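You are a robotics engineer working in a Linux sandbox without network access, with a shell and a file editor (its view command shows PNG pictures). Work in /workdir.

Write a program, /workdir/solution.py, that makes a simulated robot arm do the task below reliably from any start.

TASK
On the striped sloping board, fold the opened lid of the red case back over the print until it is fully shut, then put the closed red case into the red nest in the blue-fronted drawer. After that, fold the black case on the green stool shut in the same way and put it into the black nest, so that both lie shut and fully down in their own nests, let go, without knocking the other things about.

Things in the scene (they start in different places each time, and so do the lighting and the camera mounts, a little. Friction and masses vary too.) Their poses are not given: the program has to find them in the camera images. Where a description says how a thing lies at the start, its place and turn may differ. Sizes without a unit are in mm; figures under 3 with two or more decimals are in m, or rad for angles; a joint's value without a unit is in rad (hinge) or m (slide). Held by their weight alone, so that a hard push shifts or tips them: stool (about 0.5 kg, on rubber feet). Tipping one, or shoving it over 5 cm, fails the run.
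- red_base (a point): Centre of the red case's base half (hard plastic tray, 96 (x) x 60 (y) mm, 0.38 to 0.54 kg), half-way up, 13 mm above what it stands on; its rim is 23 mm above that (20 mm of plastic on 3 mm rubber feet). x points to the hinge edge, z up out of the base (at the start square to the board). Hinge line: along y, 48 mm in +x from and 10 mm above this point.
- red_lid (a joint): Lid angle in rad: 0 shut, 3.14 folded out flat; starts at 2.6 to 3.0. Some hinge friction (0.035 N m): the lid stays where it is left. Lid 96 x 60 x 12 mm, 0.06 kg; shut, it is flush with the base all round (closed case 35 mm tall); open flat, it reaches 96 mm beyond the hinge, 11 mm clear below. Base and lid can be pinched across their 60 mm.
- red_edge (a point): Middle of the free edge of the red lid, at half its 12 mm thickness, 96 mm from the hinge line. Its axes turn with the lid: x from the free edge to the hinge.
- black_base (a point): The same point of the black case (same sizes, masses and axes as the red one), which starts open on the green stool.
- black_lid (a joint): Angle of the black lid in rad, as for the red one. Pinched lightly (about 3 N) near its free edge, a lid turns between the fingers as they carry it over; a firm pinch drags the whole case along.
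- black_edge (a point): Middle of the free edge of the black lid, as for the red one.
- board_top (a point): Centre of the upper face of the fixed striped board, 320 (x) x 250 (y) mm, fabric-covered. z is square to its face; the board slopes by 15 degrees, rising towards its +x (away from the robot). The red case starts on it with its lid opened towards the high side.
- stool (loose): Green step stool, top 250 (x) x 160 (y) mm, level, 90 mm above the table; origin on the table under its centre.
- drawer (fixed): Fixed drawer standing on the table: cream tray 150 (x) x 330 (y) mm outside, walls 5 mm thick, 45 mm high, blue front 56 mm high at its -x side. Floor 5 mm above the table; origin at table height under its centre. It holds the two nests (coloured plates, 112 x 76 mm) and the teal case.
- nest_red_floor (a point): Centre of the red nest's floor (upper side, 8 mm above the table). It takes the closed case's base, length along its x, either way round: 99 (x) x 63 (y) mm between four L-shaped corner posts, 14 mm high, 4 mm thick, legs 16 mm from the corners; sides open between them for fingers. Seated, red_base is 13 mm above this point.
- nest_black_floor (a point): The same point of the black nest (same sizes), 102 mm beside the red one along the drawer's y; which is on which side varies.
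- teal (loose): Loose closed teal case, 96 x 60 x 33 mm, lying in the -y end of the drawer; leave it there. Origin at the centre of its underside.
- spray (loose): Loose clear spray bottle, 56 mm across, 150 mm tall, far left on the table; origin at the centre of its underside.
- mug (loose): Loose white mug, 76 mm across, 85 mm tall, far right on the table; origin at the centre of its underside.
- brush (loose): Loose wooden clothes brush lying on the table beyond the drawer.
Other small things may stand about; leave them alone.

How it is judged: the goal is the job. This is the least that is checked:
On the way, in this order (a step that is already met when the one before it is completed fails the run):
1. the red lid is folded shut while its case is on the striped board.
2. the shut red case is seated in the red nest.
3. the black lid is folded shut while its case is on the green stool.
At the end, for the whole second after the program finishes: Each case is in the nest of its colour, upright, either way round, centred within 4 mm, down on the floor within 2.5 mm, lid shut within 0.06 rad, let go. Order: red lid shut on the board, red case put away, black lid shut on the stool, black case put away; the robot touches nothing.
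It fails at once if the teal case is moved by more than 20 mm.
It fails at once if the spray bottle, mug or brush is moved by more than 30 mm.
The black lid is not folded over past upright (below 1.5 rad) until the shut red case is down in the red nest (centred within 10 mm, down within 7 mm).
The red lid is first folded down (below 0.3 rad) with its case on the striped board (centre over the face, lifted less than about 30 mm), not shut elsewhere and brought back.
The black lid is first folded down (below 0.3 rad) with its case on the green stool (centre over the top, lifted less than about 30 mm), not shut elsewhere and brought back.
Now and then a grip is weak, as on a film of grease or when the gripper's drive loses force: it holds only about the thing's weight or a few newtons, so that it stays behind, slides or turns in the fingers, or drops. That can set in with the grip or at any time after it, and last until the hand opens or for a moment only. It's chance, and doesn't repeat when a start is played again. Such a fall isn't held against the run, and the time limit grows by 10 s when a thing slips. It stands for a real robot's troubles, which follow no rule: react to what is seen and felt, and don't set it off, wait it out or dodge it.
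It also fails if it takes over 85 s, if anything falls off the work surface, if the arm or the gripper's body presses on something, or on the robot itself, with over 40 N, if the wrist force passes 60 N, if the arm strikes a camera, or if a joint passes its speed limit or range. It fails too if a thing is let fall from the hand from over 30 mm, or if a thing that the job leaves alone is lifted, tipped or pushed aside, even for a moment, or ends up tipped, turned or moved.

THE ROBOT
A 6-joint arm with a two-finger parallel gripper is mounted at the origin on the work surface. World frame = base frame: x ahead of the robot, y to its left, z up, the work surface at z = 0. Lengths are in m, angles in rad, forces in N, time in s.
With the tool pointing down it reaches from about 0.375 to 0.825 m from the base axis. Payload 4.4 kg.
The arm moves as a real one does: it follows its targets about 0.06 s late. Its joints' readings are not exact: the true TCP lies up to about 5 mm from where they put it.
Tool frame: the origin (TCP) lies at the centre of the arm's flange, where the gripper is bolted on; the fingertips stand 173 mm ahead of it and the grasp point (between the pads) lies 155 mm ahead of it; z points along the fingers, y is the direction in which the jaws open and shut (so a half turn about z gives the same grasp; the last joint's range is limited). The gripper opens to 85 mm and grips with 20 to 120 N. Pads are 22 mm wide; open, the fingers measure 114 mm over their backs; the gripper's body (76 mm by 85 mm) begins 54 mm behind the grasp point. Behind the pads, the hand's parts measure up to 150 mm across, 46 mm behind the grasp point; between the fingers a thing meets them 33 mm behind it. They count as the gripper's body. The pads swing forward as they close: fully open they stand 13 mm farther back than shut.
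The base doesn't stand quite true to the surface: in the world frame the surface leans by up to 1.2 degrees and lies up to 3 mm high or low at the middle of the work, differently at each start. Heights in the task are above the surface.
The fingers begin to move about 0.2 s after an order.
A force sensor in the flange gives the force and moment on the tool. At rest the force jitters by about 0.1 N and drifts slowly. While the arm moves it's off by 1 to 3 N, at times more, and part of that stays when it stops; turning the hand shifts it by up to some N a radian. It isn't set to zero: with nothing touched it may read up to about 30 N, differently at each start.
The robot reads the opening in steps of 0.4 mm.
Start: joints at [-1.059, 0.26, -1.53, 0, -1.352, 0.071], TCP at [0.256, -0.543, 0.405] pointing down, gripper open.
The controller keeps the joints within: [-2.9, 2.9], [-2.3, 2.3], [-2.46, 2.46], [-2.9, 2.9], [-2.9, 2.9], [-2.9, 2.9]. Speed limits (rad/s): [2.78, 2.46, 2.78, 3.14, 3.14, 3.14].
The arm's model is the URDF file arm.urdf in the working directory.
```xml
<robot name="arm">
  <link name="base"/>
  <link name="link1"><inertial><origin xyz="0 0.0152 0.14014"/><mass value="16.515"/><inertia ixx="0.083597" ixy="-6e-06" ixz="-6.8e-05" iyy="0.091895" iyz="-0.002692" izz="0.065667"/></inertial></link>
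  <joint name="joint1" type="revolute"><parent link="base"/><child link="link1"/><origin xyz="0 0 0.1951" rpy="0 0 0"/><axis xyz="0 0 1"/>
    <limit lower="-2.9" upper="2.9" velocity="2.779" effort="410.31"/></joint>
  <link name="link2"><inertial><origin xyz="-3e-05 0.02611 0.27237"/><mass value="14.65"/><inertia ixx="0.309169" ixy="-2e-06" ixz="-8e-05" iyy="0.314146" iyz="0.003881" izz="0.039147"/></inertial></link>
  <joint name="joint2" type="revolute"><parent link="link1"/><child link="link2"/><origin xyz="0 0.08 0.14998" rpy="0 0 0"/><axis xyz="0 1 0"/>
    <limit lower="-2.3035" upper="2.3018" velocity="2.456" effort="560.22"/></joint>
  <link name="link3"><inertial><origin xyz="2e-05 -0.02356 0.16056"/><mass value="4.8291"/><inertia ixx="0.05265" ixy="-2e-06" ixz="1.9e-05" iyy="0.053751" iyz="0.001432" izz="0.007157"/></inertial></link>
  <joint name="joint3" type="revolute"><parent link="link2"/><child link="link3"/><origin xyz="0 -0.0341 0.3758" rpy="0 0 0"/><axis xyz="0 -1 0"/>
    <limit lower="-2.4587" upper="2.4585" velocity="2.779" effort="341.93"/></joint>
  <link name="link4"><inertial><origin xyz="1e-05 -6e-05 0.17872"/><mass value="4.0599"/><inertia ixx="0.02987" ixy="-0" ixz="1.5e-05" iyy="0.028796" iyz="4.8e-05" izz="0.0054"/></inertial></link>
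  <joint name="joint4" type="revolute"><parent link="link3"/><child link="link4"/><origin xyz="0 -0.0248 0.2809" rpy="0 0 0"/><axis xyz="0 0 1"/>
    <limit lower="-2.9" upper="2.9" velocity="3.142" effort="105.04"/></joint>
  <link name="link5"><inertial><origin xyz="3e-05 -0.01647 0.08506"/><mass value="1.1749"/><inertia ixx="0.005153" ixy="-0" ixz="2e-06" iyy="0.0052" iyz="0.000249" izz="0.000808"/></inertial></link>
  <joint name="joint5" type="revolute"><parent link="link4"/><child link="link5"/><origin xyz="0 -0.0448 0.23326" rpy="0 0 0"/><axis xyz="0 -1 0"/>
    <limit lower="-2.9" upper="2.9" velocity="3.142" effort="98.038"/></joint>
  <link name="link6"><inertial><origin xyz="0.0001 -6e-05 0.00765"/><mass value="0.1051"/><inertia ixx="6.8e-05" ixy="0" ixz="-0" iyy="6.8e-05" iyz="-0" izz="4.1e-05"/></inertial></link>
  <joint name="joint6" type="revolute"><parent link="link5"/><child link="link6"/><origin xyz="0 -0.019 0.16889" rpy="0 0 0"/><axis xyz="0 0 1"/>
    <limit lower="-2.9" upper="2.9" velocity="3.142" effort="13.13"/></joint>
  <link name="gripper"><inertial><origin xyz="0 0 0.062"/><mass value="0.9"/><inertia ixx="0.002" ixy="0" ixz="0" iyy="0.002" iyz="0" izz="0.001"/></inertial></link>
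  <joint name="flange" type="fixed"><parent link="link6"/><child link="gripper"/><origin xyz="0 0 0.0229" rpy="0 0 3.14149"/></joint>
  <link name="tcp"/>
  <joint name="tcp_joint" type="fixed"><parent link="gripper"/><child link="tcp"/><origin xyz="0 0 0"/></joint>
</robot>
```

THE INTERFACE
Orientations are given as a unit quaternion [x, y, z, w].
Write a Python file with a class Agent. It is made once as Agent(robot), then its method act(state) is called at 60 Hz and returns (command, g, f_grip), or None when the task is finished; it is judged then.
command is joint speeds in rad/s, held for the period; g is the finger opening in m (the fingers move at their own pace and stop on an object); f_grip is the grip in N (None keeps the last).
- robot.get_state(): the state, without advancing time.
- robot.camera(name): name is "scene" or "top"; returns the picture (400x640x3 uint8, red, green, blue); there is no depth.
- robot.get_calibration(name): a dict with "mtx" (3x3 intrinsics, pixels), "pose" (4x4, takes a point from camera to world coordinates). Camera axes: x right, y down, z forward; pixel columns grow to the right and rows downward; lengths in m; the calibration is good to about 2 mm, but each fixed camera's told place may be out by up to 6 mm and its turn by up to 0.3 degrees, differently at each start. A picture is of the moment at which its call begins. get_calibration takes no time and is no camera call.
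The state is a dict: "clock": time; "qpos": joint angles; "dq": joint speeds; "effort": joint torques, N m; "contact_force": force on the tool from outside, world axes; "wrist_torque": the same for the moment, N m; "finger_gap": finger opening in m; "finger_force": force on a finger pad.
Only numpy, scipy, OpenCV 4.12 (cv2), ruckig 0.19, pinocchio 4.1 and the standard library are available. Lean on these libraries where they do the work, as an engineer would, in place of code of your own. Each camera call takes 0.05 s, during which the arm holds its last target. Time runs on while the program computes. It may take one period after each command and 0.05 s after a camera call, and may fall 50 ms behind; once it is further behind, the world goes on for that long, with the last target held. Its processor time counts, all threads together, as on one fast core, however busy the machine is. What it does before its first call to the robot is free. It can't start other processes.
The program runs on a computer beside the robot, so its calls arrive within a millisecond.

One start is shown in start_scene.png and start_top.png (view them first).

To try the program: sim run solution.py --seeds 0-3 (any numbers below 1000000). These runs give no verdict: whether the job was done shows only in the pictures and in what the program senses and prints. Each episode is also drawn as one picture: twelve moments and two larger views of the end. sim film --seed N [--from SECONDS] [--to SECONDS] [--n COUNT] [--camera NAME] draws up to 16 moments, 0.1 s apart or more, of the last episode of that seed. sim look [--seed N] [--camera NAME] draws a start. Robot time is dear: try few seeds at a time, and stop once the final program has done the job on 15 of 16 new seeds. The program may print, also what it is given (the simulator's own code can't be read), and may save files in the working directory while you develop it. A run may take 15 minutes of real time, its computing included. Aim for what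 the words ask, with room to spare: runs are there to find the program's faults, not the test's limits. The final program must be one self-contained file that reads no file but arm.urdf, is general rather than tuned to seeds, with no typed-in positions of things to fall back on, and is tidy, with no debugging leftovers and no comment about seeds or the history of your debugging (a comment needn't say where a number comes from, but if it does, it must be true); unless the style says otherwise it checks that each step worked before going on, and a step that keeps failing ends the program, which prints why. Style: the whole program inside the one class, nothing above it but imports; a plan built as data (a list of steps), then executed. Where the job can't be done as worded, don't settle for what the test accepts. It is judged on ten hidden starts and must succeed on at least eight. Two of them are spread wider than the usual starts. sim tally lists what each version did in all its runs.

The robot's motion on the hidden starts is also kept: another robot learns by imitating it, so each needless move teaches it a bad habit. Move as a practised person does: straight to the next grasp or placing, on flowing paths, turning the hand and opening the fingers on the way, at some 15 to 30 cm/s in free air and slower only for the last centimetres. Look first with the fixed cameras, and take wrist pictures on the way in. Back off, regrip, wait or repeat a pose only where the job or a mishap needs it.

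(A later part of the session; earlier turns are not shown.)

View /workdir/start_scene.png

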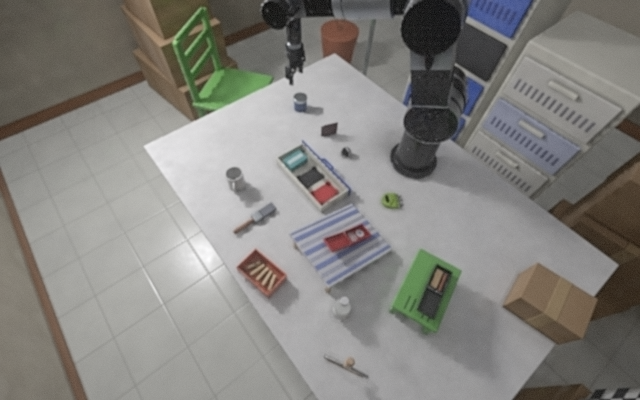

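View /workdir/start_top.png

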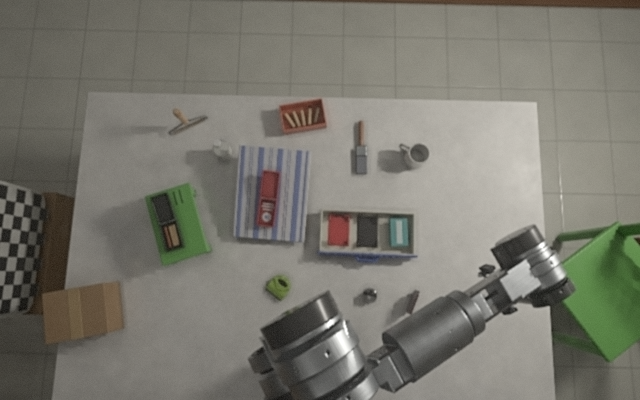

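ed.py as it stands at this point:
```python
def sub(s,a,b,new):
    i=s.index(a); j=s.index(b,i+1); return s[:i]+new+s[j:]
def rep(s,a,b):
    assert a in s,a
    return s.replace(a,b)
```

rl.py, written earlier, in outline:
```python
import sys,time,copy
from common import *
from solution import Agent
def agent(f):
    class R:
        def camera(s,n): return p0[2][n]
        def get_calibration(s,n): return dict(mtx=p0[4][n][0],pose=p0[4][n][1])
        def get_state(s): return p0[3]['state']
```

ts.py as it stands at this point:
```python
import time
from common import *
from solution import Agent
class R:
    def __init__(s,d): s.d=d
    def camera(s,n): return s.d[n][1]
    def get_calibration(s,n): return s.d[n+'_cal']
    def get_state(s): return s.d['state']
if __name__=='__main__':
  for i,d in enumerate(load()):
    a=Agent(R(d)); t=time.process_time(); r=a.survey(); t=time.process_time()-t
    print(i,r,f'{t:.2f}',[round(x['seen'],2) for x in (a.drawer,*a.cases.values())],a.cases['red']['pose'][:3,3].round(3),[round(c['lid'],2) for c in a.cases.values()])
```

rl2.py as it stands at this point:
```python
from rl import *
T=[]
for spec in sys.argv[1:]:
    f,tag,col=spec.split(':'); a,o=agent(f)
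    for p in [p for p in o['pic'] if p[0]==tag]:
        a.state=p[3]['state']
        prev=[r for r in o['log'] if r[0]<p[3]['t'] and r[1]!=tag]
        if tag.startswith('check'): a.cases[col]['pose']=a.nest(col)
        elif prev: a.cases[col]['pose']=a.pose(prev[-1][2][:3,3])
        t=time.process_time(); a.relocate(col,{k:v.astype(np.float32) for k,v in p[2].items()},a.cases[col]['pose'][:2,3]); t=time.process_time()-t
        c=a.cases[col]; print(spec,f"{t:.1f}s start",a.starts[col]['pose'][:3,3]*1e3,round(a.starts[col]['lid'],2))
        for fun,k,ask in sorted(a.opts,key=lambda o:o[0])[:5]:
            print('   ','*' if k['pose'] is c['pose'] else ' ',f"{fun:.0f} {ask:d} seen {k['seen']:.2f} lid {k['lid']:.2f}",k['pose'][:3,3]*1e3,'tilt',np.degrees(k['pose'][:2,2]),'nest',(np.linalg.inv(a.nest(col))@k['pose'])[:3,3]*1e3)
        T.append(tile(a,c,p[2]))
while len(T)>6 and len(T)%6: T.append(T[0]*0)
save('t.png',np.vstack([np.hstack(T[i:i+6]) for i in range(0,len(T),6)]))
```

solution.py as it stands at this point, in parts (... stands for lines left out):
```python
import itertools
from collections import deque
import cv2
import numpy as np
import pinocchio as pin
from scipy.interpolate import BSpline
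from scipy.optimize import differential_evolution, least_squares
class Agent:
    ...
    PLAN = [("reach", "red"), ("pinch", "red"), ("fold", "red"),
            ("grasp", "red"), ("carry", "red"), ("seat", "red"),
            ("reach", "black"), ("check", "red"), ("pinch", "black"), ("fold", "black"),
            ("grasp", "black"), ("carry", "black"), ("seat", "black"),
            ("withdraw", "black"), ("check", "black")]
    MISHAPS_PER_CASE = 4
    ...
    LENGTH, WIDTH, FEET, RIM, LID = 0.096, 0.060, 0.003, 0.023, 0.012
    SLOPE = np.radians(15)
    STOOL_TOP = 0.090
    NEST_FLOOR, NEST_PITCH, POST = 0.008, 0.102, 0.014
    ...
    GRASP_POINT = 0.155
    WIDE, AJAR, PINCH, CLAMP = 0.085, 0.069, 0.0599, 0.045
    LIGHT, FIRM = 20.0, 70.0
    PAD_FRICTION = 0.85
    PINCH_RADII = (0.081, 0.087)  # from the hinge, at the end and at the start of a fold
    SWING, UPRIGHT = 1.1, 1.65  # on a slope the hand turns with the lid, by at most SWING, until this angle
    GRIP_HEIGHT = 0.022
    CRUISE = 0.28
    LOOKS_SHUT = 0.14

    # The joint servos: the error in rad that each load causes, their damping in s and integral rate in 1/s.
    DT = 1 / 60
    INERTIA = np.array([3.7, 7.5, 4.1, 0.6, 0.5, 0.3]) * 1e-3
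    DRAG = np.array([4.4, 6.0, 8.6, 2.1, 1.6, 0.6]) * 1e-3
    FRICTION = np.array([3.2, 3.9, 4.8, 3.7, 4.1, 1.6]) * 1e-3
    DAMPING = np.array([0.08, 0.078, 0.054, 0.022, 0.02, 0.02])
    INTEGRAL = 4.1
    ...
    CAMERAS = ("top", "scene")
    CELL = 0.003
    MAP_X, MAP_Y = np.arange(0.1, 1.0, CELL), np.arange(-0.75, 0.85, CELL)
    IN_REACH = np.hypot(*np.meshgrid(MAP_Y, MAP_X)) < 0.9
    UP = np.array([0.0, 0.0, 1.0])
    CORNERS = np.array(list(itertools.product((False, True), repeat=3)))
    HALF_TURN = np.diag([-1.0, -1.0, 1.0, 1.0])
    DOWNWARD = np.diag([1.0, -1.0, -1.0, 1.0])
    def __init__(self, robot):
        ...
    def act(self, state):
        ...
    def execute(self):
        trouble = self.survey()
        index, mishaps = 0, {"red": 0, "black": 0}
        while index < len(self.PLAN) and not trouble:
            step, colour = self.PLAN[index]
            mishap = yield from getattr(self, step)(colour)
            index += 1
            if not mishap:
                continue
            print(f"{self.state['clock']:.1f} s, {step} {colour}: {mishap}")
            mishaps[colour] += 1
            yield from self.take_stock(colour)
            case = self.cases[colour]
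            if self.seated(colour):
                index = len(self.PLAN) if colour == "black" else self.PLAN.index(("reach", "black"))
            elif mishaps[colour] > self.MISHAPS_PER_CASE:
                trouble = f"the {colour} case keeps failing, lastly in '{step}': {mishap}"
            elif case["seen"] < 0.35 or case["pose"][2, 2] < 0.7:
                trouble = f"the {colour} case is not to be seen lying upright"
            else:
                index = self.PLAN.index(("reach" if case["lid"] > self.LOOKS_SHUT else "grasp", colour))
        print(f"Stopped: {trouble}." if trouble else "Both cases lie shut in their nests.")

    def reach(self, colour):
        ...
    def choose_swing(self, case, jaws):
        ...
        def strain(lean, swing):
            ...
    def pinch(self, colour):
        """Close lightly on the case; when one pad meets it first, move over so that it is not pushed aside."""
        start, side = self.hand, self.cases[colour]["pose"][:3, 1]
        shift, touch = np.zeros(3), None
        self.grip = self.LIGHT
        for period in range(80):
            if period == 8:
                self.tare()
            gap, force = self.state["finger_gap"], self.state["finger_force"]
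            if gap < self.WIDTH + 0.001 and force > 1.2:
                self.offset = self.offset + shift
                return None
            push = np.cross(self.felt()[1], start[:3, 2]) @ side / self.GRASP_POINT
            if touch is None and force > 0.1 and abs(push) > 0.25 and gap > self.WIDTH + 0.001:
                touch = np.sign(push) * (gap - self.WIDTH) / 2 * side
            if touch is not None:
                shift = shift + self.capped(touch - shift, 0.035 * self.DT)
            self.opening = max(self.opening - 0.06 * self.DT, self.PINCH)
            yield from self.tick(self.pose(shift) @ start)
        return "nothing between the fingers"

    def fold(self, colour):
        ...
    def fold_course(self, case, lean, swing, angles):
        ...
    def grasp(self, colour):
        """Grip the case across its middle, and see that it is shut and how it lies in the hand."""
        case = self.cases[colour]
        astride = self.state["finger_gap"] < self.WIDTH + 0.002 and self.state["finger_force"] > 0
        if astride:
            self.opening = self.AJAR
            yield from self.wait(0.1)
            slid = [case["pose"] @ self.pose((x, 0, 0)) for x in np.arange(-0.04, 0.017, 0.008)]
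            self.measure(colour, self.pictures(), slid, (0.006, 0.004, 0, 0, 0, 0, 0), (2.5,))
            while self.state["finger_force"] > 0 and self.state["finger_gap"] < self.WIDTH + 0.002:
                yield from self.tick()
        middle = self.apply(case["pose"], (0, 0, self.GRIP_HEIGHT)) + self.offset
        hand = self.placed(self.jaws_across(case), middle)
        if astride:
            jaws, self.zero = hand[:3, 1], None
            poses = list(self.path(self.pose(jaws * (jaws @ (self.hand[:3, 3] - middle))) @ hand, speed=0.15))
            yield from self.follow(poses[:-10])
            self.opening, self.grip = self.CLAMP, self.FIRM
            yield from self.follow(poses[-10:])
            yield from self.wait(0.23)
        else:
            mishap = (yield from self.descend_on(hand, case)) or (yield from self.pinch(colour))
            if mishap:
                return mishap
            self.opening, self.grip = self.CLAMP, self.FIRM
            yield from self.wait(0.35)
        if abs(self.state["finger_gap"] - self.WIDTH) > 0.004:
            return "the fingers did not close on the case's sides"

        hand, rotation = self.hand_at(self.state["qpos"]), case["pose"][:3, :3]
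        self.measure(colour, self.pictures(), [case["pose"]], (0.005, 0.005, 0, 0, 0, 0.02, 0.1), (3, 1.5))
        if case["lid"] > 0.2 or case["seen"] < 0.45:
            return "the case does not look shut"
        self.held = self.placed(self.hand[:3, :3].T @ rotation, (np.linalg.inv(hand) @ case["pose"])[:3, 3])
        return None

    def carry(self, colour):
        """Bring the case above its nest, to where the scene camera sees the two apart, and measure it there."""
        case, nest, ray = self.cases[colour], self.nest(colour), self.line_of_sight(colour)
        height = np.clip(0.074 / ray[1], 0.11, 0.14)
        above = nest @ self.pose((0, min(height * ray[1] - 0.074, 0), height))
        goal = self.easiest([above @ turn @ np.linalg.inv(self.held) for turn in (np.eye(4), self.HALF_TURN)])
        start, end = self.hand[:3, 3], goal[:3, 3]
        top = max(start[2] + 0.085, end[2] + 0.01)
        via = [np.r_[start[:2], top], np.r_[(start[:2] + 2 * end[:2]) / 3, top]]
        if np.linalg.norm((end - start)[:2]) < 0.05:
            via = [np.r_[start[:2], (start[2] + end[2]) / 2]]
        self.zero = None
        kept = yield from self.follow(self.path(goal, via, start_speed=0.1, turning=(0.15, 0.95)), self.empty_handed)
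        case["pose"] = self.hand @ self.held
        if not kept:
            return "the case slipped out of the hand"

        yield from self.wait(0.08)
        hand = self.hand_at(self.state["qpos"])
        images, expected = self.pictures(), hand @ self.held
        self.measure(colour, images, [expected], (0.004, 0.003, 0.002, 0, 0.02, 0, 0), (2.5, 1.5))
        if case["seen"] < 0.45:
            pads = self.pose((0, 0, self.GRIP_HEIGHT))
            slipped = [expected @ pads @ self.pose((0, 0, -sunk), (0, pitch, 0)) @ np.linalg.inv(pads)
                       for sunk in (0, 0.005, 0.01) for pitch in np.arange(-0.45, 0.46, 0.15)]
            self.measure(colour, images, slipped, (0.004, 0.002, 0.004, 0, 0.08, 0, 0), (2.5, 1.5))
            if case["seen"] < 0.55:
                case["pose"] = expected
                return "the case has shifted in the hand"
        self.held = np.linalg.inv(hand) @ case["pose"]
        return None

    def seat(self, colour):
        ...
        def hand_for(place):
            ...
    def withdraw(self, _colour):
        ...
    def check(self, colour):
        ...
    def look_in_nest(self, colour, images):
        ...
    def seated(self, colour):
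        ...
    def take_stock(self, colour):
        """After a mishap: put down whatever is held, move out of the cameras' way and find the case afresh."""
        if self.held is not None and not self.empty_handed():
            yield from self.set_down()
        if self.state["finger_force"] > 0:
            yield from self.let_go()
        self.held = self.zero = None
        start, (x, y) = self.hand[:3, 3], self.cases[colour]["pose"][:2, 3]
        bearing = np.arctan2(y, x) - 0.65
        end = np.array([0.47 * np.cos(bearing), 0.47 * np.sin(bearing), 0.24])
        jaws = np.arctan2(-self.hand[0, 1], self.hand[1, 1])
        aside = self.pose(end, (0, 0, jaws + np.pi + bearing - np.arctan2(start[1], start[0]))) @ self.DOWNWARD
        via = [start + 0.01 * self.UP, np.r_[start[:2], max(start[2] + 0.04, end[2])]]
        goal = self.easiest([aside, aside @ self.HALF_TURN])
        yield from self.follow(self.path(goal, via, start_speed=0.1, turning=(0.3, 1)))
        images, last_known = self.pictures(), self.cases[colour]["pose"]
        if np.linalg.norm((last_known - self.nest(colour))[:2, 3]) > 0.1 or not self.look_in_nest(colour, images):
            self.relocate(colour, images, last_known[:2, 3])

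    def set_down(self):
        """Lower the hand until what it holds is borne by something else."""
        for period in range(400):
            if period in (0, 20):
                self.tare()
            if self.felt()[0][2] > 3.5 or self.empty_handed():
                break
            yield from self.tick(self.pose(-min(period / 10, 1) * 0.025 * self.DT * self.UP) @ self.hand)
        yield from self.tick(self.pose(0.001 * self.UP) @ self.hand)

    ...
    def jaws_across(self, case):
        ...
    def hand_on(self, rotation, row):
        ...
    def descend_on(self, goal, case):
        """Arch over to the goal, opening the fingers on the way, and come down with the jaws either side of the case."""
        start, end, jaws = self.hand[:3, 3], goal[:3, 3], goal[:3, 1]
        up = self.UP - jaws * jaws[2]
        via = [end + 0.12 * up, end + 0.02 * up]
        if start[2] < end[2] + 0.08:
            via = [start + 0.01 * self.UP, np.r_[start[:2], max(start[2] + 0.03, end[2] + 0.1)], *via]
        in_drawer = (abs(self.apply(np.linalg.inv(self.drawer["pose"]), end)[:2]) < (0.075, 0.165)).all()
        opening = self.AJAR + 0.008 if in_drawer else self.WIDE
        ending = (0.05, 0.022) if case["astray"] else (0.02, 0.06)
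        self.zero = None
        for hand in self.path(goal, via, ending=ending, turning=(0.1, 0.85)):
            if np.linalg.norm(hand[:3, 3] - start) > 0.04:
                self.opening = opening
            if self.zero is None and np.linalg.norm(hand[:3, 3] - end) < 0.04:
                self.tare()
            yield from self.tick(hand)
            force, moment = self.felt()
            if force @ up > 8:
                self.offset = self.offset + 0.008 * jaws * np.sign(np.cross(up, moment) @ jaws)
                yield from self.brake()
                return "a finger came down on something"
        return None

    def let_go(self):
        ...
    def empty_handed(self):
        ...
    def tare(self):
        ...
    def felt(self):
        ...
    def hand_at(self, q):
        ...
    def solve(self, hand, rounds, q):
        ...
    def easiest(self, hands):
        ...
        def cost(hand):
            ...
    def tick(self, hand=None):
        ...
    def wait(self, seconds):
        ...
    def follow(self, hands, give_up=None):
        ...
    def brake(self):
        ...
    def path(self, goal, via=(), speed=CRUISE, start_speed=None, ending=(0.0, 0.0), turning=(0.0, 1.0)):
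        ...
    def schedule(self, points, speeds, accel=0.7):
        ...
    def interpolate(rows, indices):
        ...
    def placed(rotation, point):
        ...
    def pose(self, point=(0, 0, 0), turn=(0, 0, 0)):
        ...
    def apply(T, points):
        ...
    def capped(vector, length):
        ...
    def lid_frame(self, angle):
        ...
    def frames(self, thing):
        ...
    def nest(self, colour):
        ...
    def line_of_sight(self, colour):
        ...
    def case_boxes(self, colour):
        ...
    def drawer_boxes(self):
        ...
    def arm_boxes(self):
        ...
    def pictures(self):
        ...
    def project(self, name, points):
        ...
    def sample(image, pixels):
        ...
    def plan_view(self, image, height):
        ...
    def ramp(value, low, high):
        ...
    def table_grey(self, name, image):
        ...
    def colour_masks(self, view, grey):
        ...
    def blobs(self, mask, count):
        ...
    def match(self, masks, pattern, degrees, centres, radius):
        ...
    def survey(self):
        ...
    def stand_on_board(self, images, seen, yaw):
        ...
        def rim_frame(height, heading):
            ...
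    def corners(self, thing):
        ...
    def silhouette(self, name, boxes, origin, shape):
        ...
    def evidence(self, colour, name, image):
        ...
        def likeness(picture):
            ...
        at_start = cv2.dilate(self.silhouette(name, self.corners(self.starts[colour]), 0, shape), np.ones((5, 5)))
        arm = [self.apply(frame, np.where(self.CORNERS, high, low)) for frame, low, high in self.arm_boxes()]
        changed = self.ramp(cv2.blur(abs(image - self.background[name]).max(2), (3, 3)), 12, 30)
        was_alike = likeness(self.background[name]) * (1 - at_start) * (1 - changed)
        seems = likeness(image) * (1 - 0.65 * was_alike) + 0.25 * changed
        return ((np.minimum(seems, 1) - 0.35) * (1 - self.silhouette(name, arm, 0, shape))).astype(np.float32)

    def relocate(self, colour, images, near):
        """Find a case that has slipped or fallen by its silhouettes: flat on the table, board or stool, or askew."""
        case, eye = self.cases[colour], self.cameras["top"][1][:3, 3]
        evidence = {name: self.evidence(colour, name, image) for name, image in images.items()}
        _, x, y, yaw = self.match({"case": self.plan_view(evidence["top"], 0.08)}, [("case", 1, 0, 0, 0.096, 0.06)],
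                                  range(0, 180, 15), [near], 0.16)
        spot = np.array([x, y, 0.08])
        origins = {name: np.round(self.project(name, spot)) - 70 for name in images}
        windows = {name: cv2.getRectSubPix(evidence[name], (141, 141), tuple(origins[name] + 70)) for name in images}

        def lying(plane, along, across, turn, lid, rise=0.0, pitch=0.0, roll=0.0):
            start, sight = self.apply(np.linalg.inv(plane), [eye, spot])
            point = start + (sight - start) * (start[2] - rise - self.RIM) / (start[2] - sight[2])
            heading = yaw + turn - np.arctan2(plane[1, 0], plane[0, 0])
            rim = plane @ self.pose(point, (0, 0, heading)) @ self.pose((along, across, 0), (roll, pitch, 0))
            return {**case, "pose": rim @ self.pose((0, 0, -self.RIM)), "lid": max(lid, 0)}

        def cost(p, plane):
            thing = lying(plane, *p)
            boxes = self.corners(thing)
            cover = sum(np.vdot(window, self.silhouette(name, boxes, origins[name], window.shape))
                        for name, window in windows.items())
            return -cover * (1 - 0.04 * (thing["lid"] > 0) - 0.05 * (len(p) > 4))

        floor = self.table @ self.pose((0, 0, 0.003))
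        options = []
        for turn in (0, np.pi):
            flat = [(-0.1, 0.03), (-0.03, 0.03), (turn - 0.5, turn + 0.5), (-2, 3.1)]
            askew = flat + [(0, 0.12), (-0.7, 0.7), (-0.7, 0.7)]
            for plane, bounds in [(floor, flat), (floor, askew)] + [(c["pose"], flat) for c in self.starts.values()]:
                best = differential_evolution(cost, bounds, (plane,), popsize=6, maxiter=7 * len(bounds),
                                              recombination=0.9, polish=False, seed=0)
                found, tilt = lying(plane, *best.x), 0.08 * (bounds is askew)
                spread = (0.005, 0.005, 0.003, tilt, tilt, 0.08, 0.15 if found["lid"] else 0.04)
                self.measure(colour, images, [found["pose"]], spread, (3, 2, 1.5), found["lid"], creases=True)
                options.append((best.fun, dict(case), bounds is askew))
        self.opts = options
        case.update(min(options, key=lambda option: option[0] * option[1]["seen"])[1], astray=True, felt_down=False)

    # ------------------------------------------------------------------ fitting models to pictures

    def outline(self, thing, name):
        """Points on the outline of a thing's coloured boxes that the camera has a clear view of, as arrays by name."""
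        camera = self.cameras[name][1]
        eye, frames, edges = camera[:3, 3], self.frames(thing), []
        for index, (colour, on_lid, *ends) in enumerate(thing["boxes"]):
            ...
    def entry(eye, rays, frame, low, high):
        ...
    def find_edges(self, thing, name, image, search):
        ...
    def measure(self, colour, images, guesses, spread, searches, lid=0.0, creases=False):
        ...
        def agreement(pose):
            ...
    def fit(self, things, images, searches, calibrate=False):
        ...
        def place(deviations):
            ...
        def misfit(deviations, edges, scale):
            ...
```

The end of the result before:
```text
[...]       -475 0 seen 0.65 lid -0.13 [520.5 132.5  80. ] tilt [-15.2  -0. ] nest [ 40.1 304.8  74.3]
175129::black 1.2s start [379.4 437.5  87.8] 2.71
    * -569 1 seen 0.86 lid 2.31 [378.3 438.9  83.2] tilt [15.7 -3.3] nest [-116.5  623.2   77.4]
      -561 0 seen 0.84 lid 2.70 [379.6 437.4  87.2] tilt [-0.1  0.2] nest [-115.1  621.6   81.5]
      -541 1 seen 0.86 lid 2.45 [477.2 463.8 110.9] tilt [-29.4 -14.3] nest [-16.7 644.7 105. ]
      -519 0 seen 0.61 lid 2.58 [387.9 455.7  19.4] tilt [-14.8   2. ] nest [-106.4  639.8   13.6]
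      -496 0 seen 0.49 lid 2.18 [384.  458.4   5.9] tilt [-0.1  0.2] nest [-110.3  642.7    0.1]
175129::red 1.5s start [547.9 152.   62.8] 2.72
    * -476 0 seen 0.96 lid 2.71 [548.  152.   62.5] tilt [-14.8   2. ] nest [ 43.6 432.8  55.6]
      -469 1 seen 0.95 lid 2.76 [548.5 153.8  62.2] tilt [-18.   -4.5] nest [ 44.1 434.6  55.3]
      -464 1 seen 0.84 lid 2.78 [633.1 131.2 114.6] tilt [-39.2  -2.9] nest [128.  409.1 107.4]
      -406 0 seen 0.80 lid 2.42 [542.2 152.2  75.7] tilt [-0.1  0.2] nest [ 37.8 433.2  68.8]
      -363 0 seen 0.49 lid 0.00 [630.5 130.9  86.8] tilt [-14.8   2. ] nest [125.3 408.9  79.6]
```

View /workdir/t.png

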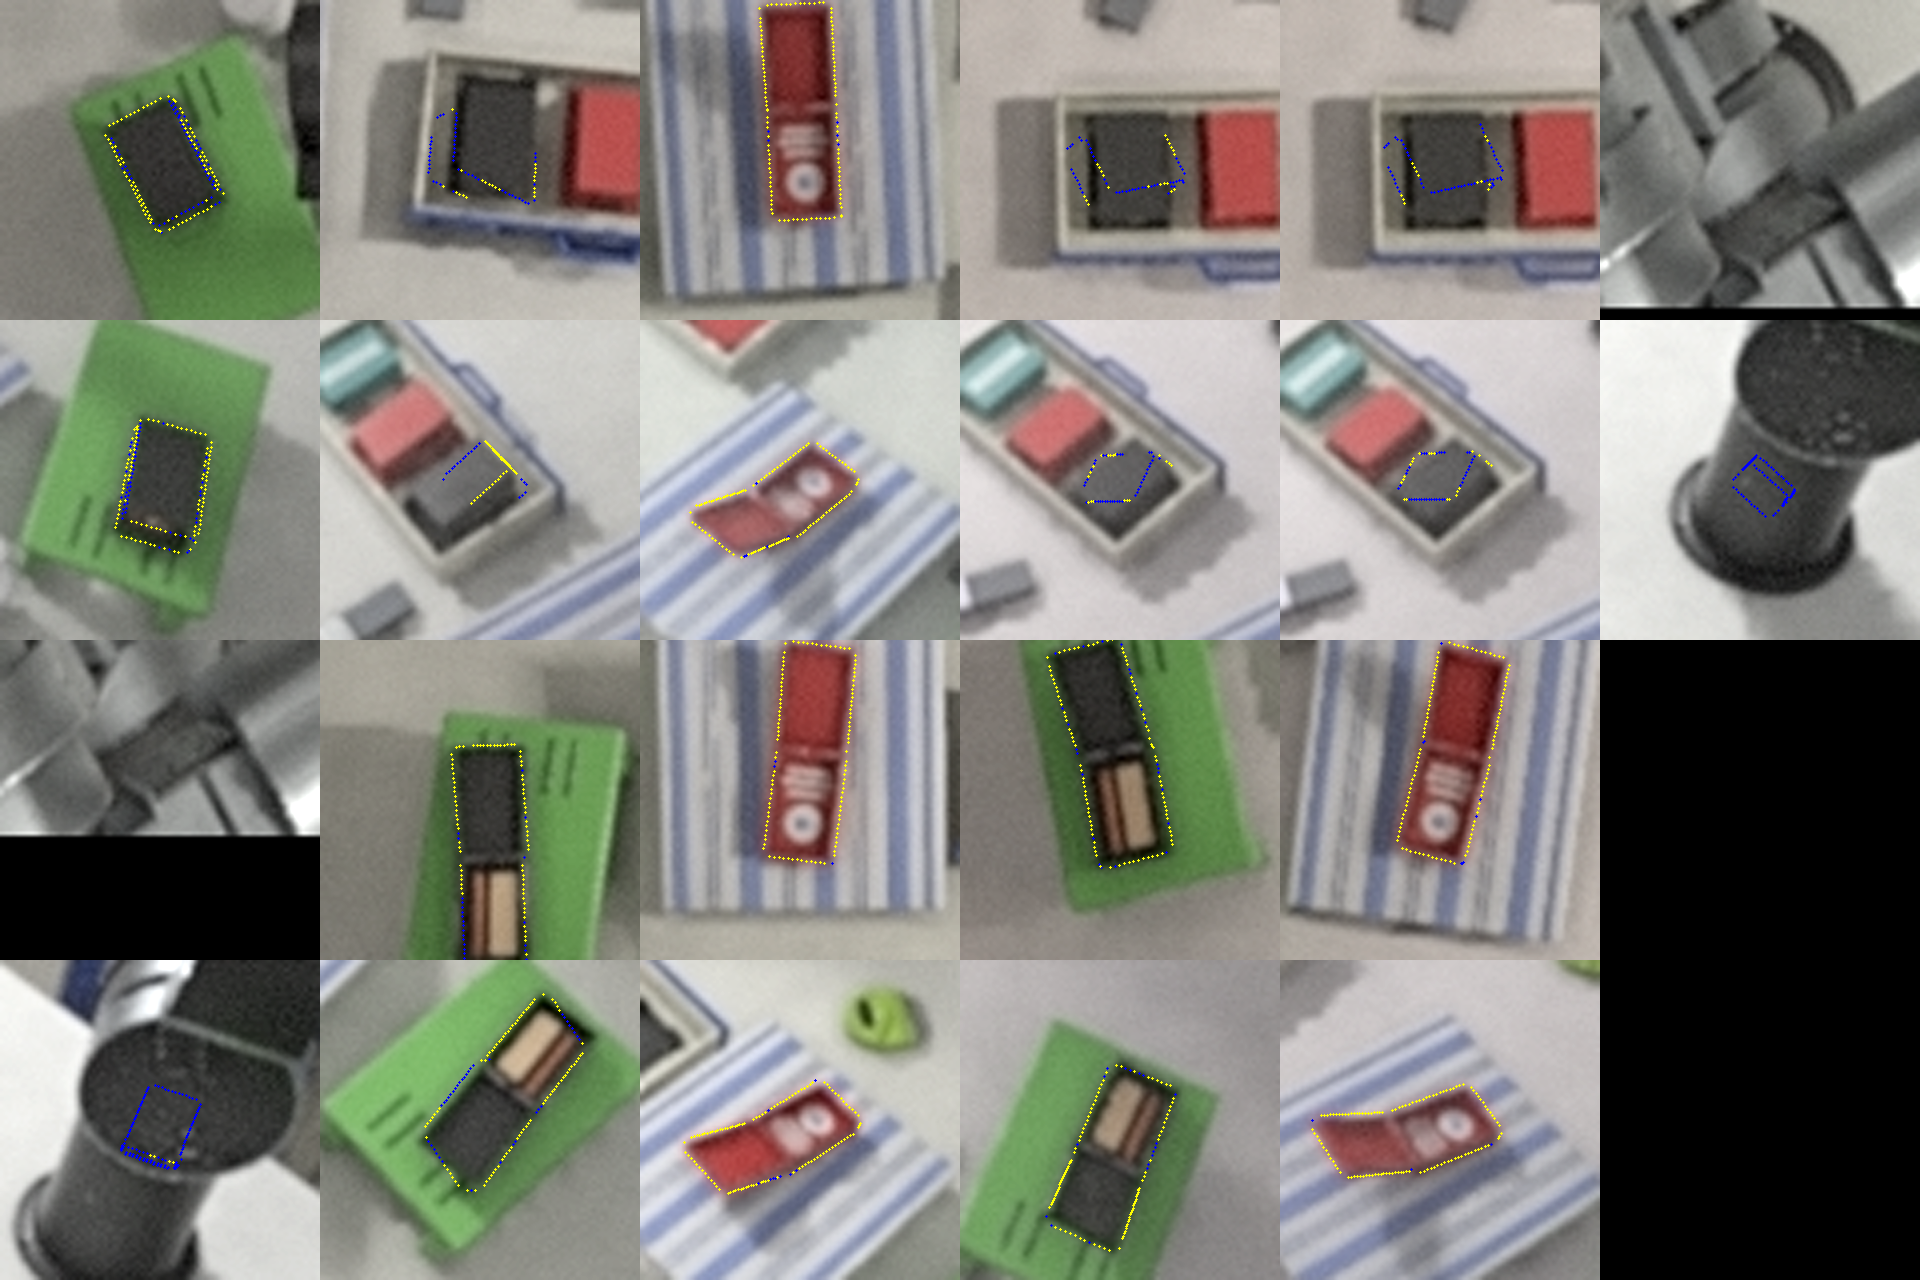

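```bash
cd /workdir && cat > p3.py <<'E'
from ed import *
s=open('solution.py').read()
s=sub(s,'''        images, last_known = self.pictures()''','    def set_down','''        images, last_known = self.pictures(), self.cases[colour]["pose"]
        by_nest = np.linalg.norm((last_known - self.nest(colour))[:2, 3]) < 0.06
        if by_nest and self.look_in_nest(colour, images):
            return
        if not (by_nest and self.look_on_posts(colour, images, last_known)):
            self.relocate(colour, images, last_known)
        self.cases[colour].update(astray=True, felt_down=False)

''')
s=rep(s,'''    def relocate(self, colour, images, near):
''','''    def look_on_posts(self, colour, images, last_known):
        """Look for a case that has come to rest on some of its nest's posts."""
        nest, rise = self.nest(colour), self.POST - self.FEET
        lie = np.linalg.inv(nest) @ last_known
        flat = nest @ self.pose((*lie[:2, 3], 0), (0, 0, np.arctan2(lie[1, 0], lie[0, 0])))
        roll, pitch = rise / self.WIDTH, rise / self.LENGTH
        rests = [(0, 0, 0), (rise, 0, 0)] + [(rise / 2, a * roll, b * pitch) for a, b in ((1, 0), (-1, 0), (0, 1), (0, -1))]
        guesses = [flat @ self.pose((x, y, z), (*tilt, 0))
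                   for x, y in itertools.product((-0.016, -0.008, 0, 0.008, 0.016), repeat=2) for z, *tilt in rests]
        self.measure(colour, images, guesses, (0.005, 0.005, 0.004, 0.03, 0.03, 0.08, 0.04), (3, 2, 1.5), creases=True)
        return self.cases[colour]["seen"] > 0.55

    def relocate(self, colour, images, last_known):
''')
s=rep(s,'''[near], 0.16)
''','''[last_known[:2, 3]], 0.16)
        yaw += np.pi * (last_known[:2, 0] @ (np.cos(yaw), np.sin(yaw)) < 0)
''')
s=rep(s,'''(1 - 0.04 * (thing["lid"] > 0) - 0.05 * (len(p) > 4))''','''(1 - 0.04 * (thing["lid"] > 0) - 0.15 * (len(p) > 4))''')
s=sub(s,'''        floor = self.table @''','''    # ------------------------------------------------------------------ fitting''','''        flat = [(-0.1, 0.03), (-0.03, 0.03), (-0.5, 0.5), (-2, 3.1)]
        askew = flat + [(0, 0.12), (-0.7, 0.7), (-0.7, 0.7)]
        floor = self.table @ self.pose((0, 0, 0.003))
        supports = [start["pose"] for start in self.starts.values() if np.linalg.norm(start["pose"][:3, 3] - spot) < 0.25]
        options = []
        for plane, bounds in [(floor, askew)] + [(plane, flat) for plane in (floor, *supports)]:
            best = differential_evolution(cost, bounds, (plane,), popsize=8, maxiter=10 * len(bounds),
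                                          recombination=0.9, polish=False, seed=0)
            found, tilt = lying(plane, *best.x), 0.08 * (bounds is askew)
            spread = (0.005, 0.005, 0.002, tilt, tilt, 0.08, 0.15 if found["lid"] else 0.08)
            self.measure(colour, images, [found["pose"]], spread, (3, 2, 1.5), found["lid"], creases=True)
            options.append((-best.fun * np.sqrt(case["seen"]), dict(case)))
        self.opts = options
        case.update(max(options, key=lambda option: option[0])[1])

''')
s=sub(s,'''            mishap = (yield from self.descend_on(hand, case))''','''            self.opening, self.grip = self.CLAMP, self.FIRM
            yield from self.wait(0.35)''','''            # Pinched lightly and slid down into place, the pads also shut a lid that has come ajar.
            stroke = 0.014 * hand[:3, 2]
            mishap = (yield from self.descend_on(self.pose(-stroke) @ hand, case)) or (yield from self.pinch(colour))
            if mishap:
                return mishap
            slide = self.path(self.pose(stroke) @ self.hand, speed=0.025)
            yield from self.follow(slide, lambda: self.felt()[0][2] > 22)
''')
s=rep(s,'if gap < self.WIDTH + 0.001 and force > 1.2:','if (gap < self.WIDTH + 0.001 and force > 1.2) or (gap < self.WIDTH + 0.003 and force > 10):')
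s=rep(s,'ending = (0.05, 0.022) if','ending = (0.035, 0.022) if')
s=rep(s,'''        if case["seen"] < 0.45:
            pads''','''        if case["seen"] < 0.45 or case["astray"]:
            pads''')
s=rep(s,'''case["lid"] > self.LOOKS_SHUT else "grasp"''','''case["lid"] > self.AJAR_LID else "grasp"''')
s=rep(s,'''case["lid"] > 0.2 or''','''case["lid"] > self.AJAR_LID or''')
s=rep(s,'''    LOOKS_SHUT = 0.14
''','''    LOOKS_SHUT, AJAR_LID = 0.14, 0.2
''')
s=s.replace('AJAR_LID','LOOKS_OPEN')
open('solution.py','w').write(s)
E
python p3.py
cat > rl2.py <<'E'
from rl import *
T=[]
for spec in sys.argv[1:]:
    f,tag,col=spec.split(':'); a,o=agent(f)
    for p in [p for p in o['pic'] if p[0]==tag]:
        a.state=p[3]['state']; im={k:v.astype(np.float32) for k,v in p[2].items()}
        prev=[r for r in o['log'] if r[0]<p[3]['t'] and r[1]!=tag and r[1][:-1] in('grasp','carry','seat','fold') and r[1][-1]==col[0]]
        fits=[x for x in o['fit'] if x[1]<p[3]['t'] and x[0][:-1] in('grasp','carry') and x[0][-1]==col[0]]
        lk=(fits[-1][3][0]['pose'] if fits else a.starts[col]['pose']).copy()
        if prev and prev[-1][1][:-1]!='fold': lk[:3,3]=prev[-1][2][:3,3]
        c=a.cases[col]; c['pose']=lk; t=time.process_time(); a.opts=[]; how='nest'
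        by=np.linalg.norm((lk-a.nest(col))[:2,3])<0.06
        if not(by and a.look_in_nest(col,im) and 0):
            how='posts'
            if not(by and a.look_on_posts(col,im,lk)): how='reloc'; a.relocate(col,im,lk)
        t=time.process_time()-t
        print(spec,how,f"{t:.1f}s start",a.starts[col]['pose'][:3,3]*1e3,round(a.starts[col]['lid'],2))
        for fun,k in sorted(a.opts,key=lambda o:-o[0])[:2] or [(0,c)]:
            print('   ',f"{fun:.0f} seen {k['seen']:.2f} lid {k['lid']:.2f}",k['pose'][:3,3]*1e3,'tilt',np.degrees(k['pose'][:2,2]),'nest',(np.linalg.inv(a.nest(col))@k['pose'])[:3,3]*1e3)
        T.append(tile(a,c,p[2]))
while len(T)>6 and len(T)%6: T.append(T[0]*0)
save('t.png',np.vstack([np.hstack(T[i:i+6]) for i in range(0,len(T),6)]))
E
python rl2.py 253118:take_stockb:black 530262:take_stockr:red 581051:take_stockb:black 689600:take_stockr:red 377776::black 377776::red 175129::black  175129::red
python - <<'E'
from ts import *
o=[]
for d in load():
    a=Agent(R(d)); a.survey()
    for c in('red','black'):
        r=a.look_in_nest(c,a.background); s1=a.cases[c]['seen']; a.cases[c]['felt_down']=True; r=a.seated(c)
        r2=a.look_on_posts(c,a.background,a.nest(c)); o.append(f"{c[0]} {s1:.2f}{'!' if r else ''} {a.cases[c]['seen']:.2f}")
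print(o)
E
```

View /workdir/t.png

```text
253118:take_stockb:black reloc 0.8s start [478.5 343.4  89.1] 2.86
    339 seen 0.64 lid 0.07 [477.  346.3  92.6] tilt [-0.1 -0.1] nest [-126.8  552.9   85.5]
    301 seen 0.60 lid 0.09 [481.4 350.2 100.6] tilt [-17.9 -16.3] nest [-122.9  557.2   93.6]
253118:take_stockb:black posts 0.9s start [478.5 343.4  89.1] 2.86
    0 seen 0.67 lid -0.03 [ 545.1 -219.1   19.7] tilt [-0.6  0.3] nest [-3.1 -3.1 13.1]
530262:take_stockr:red reloc 0.8s start [572.   23.   64.1] 2.83
    536 seen 0.96 lid 2.70 [565.3  23.6  63.3] tilt [-14.9  -0.8] nest [143.  239.   56.2]
    450 seen 0.94 lid 2.70 [565.9  24.7  61.2] tilt [-15.3  -6.9] nest [143.6 240.   54.1]
581051:take_stockb:black posts 1.4s start [379.4 437.5  87.8] 2.71
    0 seen 0.76 lid -0.00 [ 518.  -170.8   12.3] tilt [ -1.1 -10.8] nest [2.7 9.3 4.4]
581051:take_stockb:black posts 1.1s start [379.4 437.5  87.8] 2.71
    0 seen 0.79 lid 0.01 [ 517.8 -170.8   10.9] tilt [ -0.5 -11.3] nest [2.5 9.4 3. ]
689600:take_stockr:red posts 1.2s start [533.6  22.2  57.9] 2.78
    0 seen 0.94 lid -0.02 [ 601.4 -342.9    7.3] tilt [-5.8  4.1] nest [ 7.3 -3.1  3.5]
689600:take_stockr:red posts 0.9s start [533.6  22.2  57.9] 2.78
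    0 seen 0.94 lid -0.02 [ 597.1 -341.1    7.6] tilt [-6.3  3.1] nest [ 2.8 -1.8  3.8]
377776::black reloc 0.7s start [406.3 435.   85.6] 2.9
    547 seen 0.80 lid 2.82 [406.1 434.9  84.3] tilt [-0.4  0.3] nest [-85.3 500.8  80.7]
    494 seen 0.81 lid 2.31 [403.  436.7  77.3] tilt [19.9 -4.5] nest [-88.5 502.5  73.7]
377776::red reloc 0.7s start [435.  141.6  56.4] 2.87
    388 seen 0.67 lid -0.17 [519.7 132.2  80.5] tilt [-15.2  -0. ] nest [ 39.3 304.5  74.8]
    363 seen 0.73 lid -0.15 [522.8 133.9  93.9] tilt [-29.3  -5.5] nest [ 42.5 306.2  88.2]
175129::black reloc 0.8s start [379.4 437.5  87.8] 2.71
    520 seen 0.84 lid 2.70 [379.6 437.5  87.5] tilt [-0.1  0.2] nest [-115.1  621.7   81.8]
    472 seen 0.69 lid 2.95 [384.4 435.4  78.8] tilt [-14.5  18.1] nest [-110.4  619.5   73. ]
175129::red reloc 0.9s start [547.9 152.   62.8] 2.72
    471 seen 0.97 lid 2.71 [548.2 152.1  62.6] tilt [-14.8   2. ] nest [ 43.8 432.9  55.6]
    272 seen 0.62 lid -0.10 [630.7 133.3 107.3] tilt [-36.7  -6.5] nest [125.7 411.2 100.1]
['r 0.74! 0.81', 'b 0.59! 0.71', 'r 0.70! 0.82', 'b 0.56! 0.78', 'r 0.80! 0.86', 'b 0.69! 0.70', 'r 0.81! 0.83', 'b 0.89! 0.90', 'r 0.67! 0.85', 'b 0.52! 0.73', 'r 0.67! 0.75', 'b 0.71! 0.71', 'r 0.81! 0.83', 'b 0.51! 0.59', 'r 0.85! 0.83', 'b 0.56! 0.78', 'r 0.65! 0.79', 'b 0.73! 0.76', 'r 0.72! 0.77', 'b 0.55! 0.71', 'r 0.73! 0.83', 'b 0.51! 0.64', 'r 0.62! 0.91', 'b 0.58! 0.67', 'r 0.76! 0.76', 'b 0.67! 0.70', 'r 0.66! 0.80', 'b 0.60! 0.64', 'r 0.58! 0.76', 'b 0.63! 0.62', 'r 0.69! 0.84', 'b 0.62! 0.78', 'r 0.73! 0.75', 'b 0.44 0.77', 'r 0.64! 0.88', 'b 0.64! 0.76', 'r 0.60! 0.83', 'b 0.65! 0.76', 'r 0.80! 0.77', 'b 0.59! 0.72', 'r 0.68! 0.86', 'b 0.59! 0.62', 'r 0.73! 0.87', 'b 0.61! 0.78', 'r 0.63! 0.75', 'b 0.55! 0.68', 'r 0.86! 0.87', 'b 0.66! 0.80']
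```

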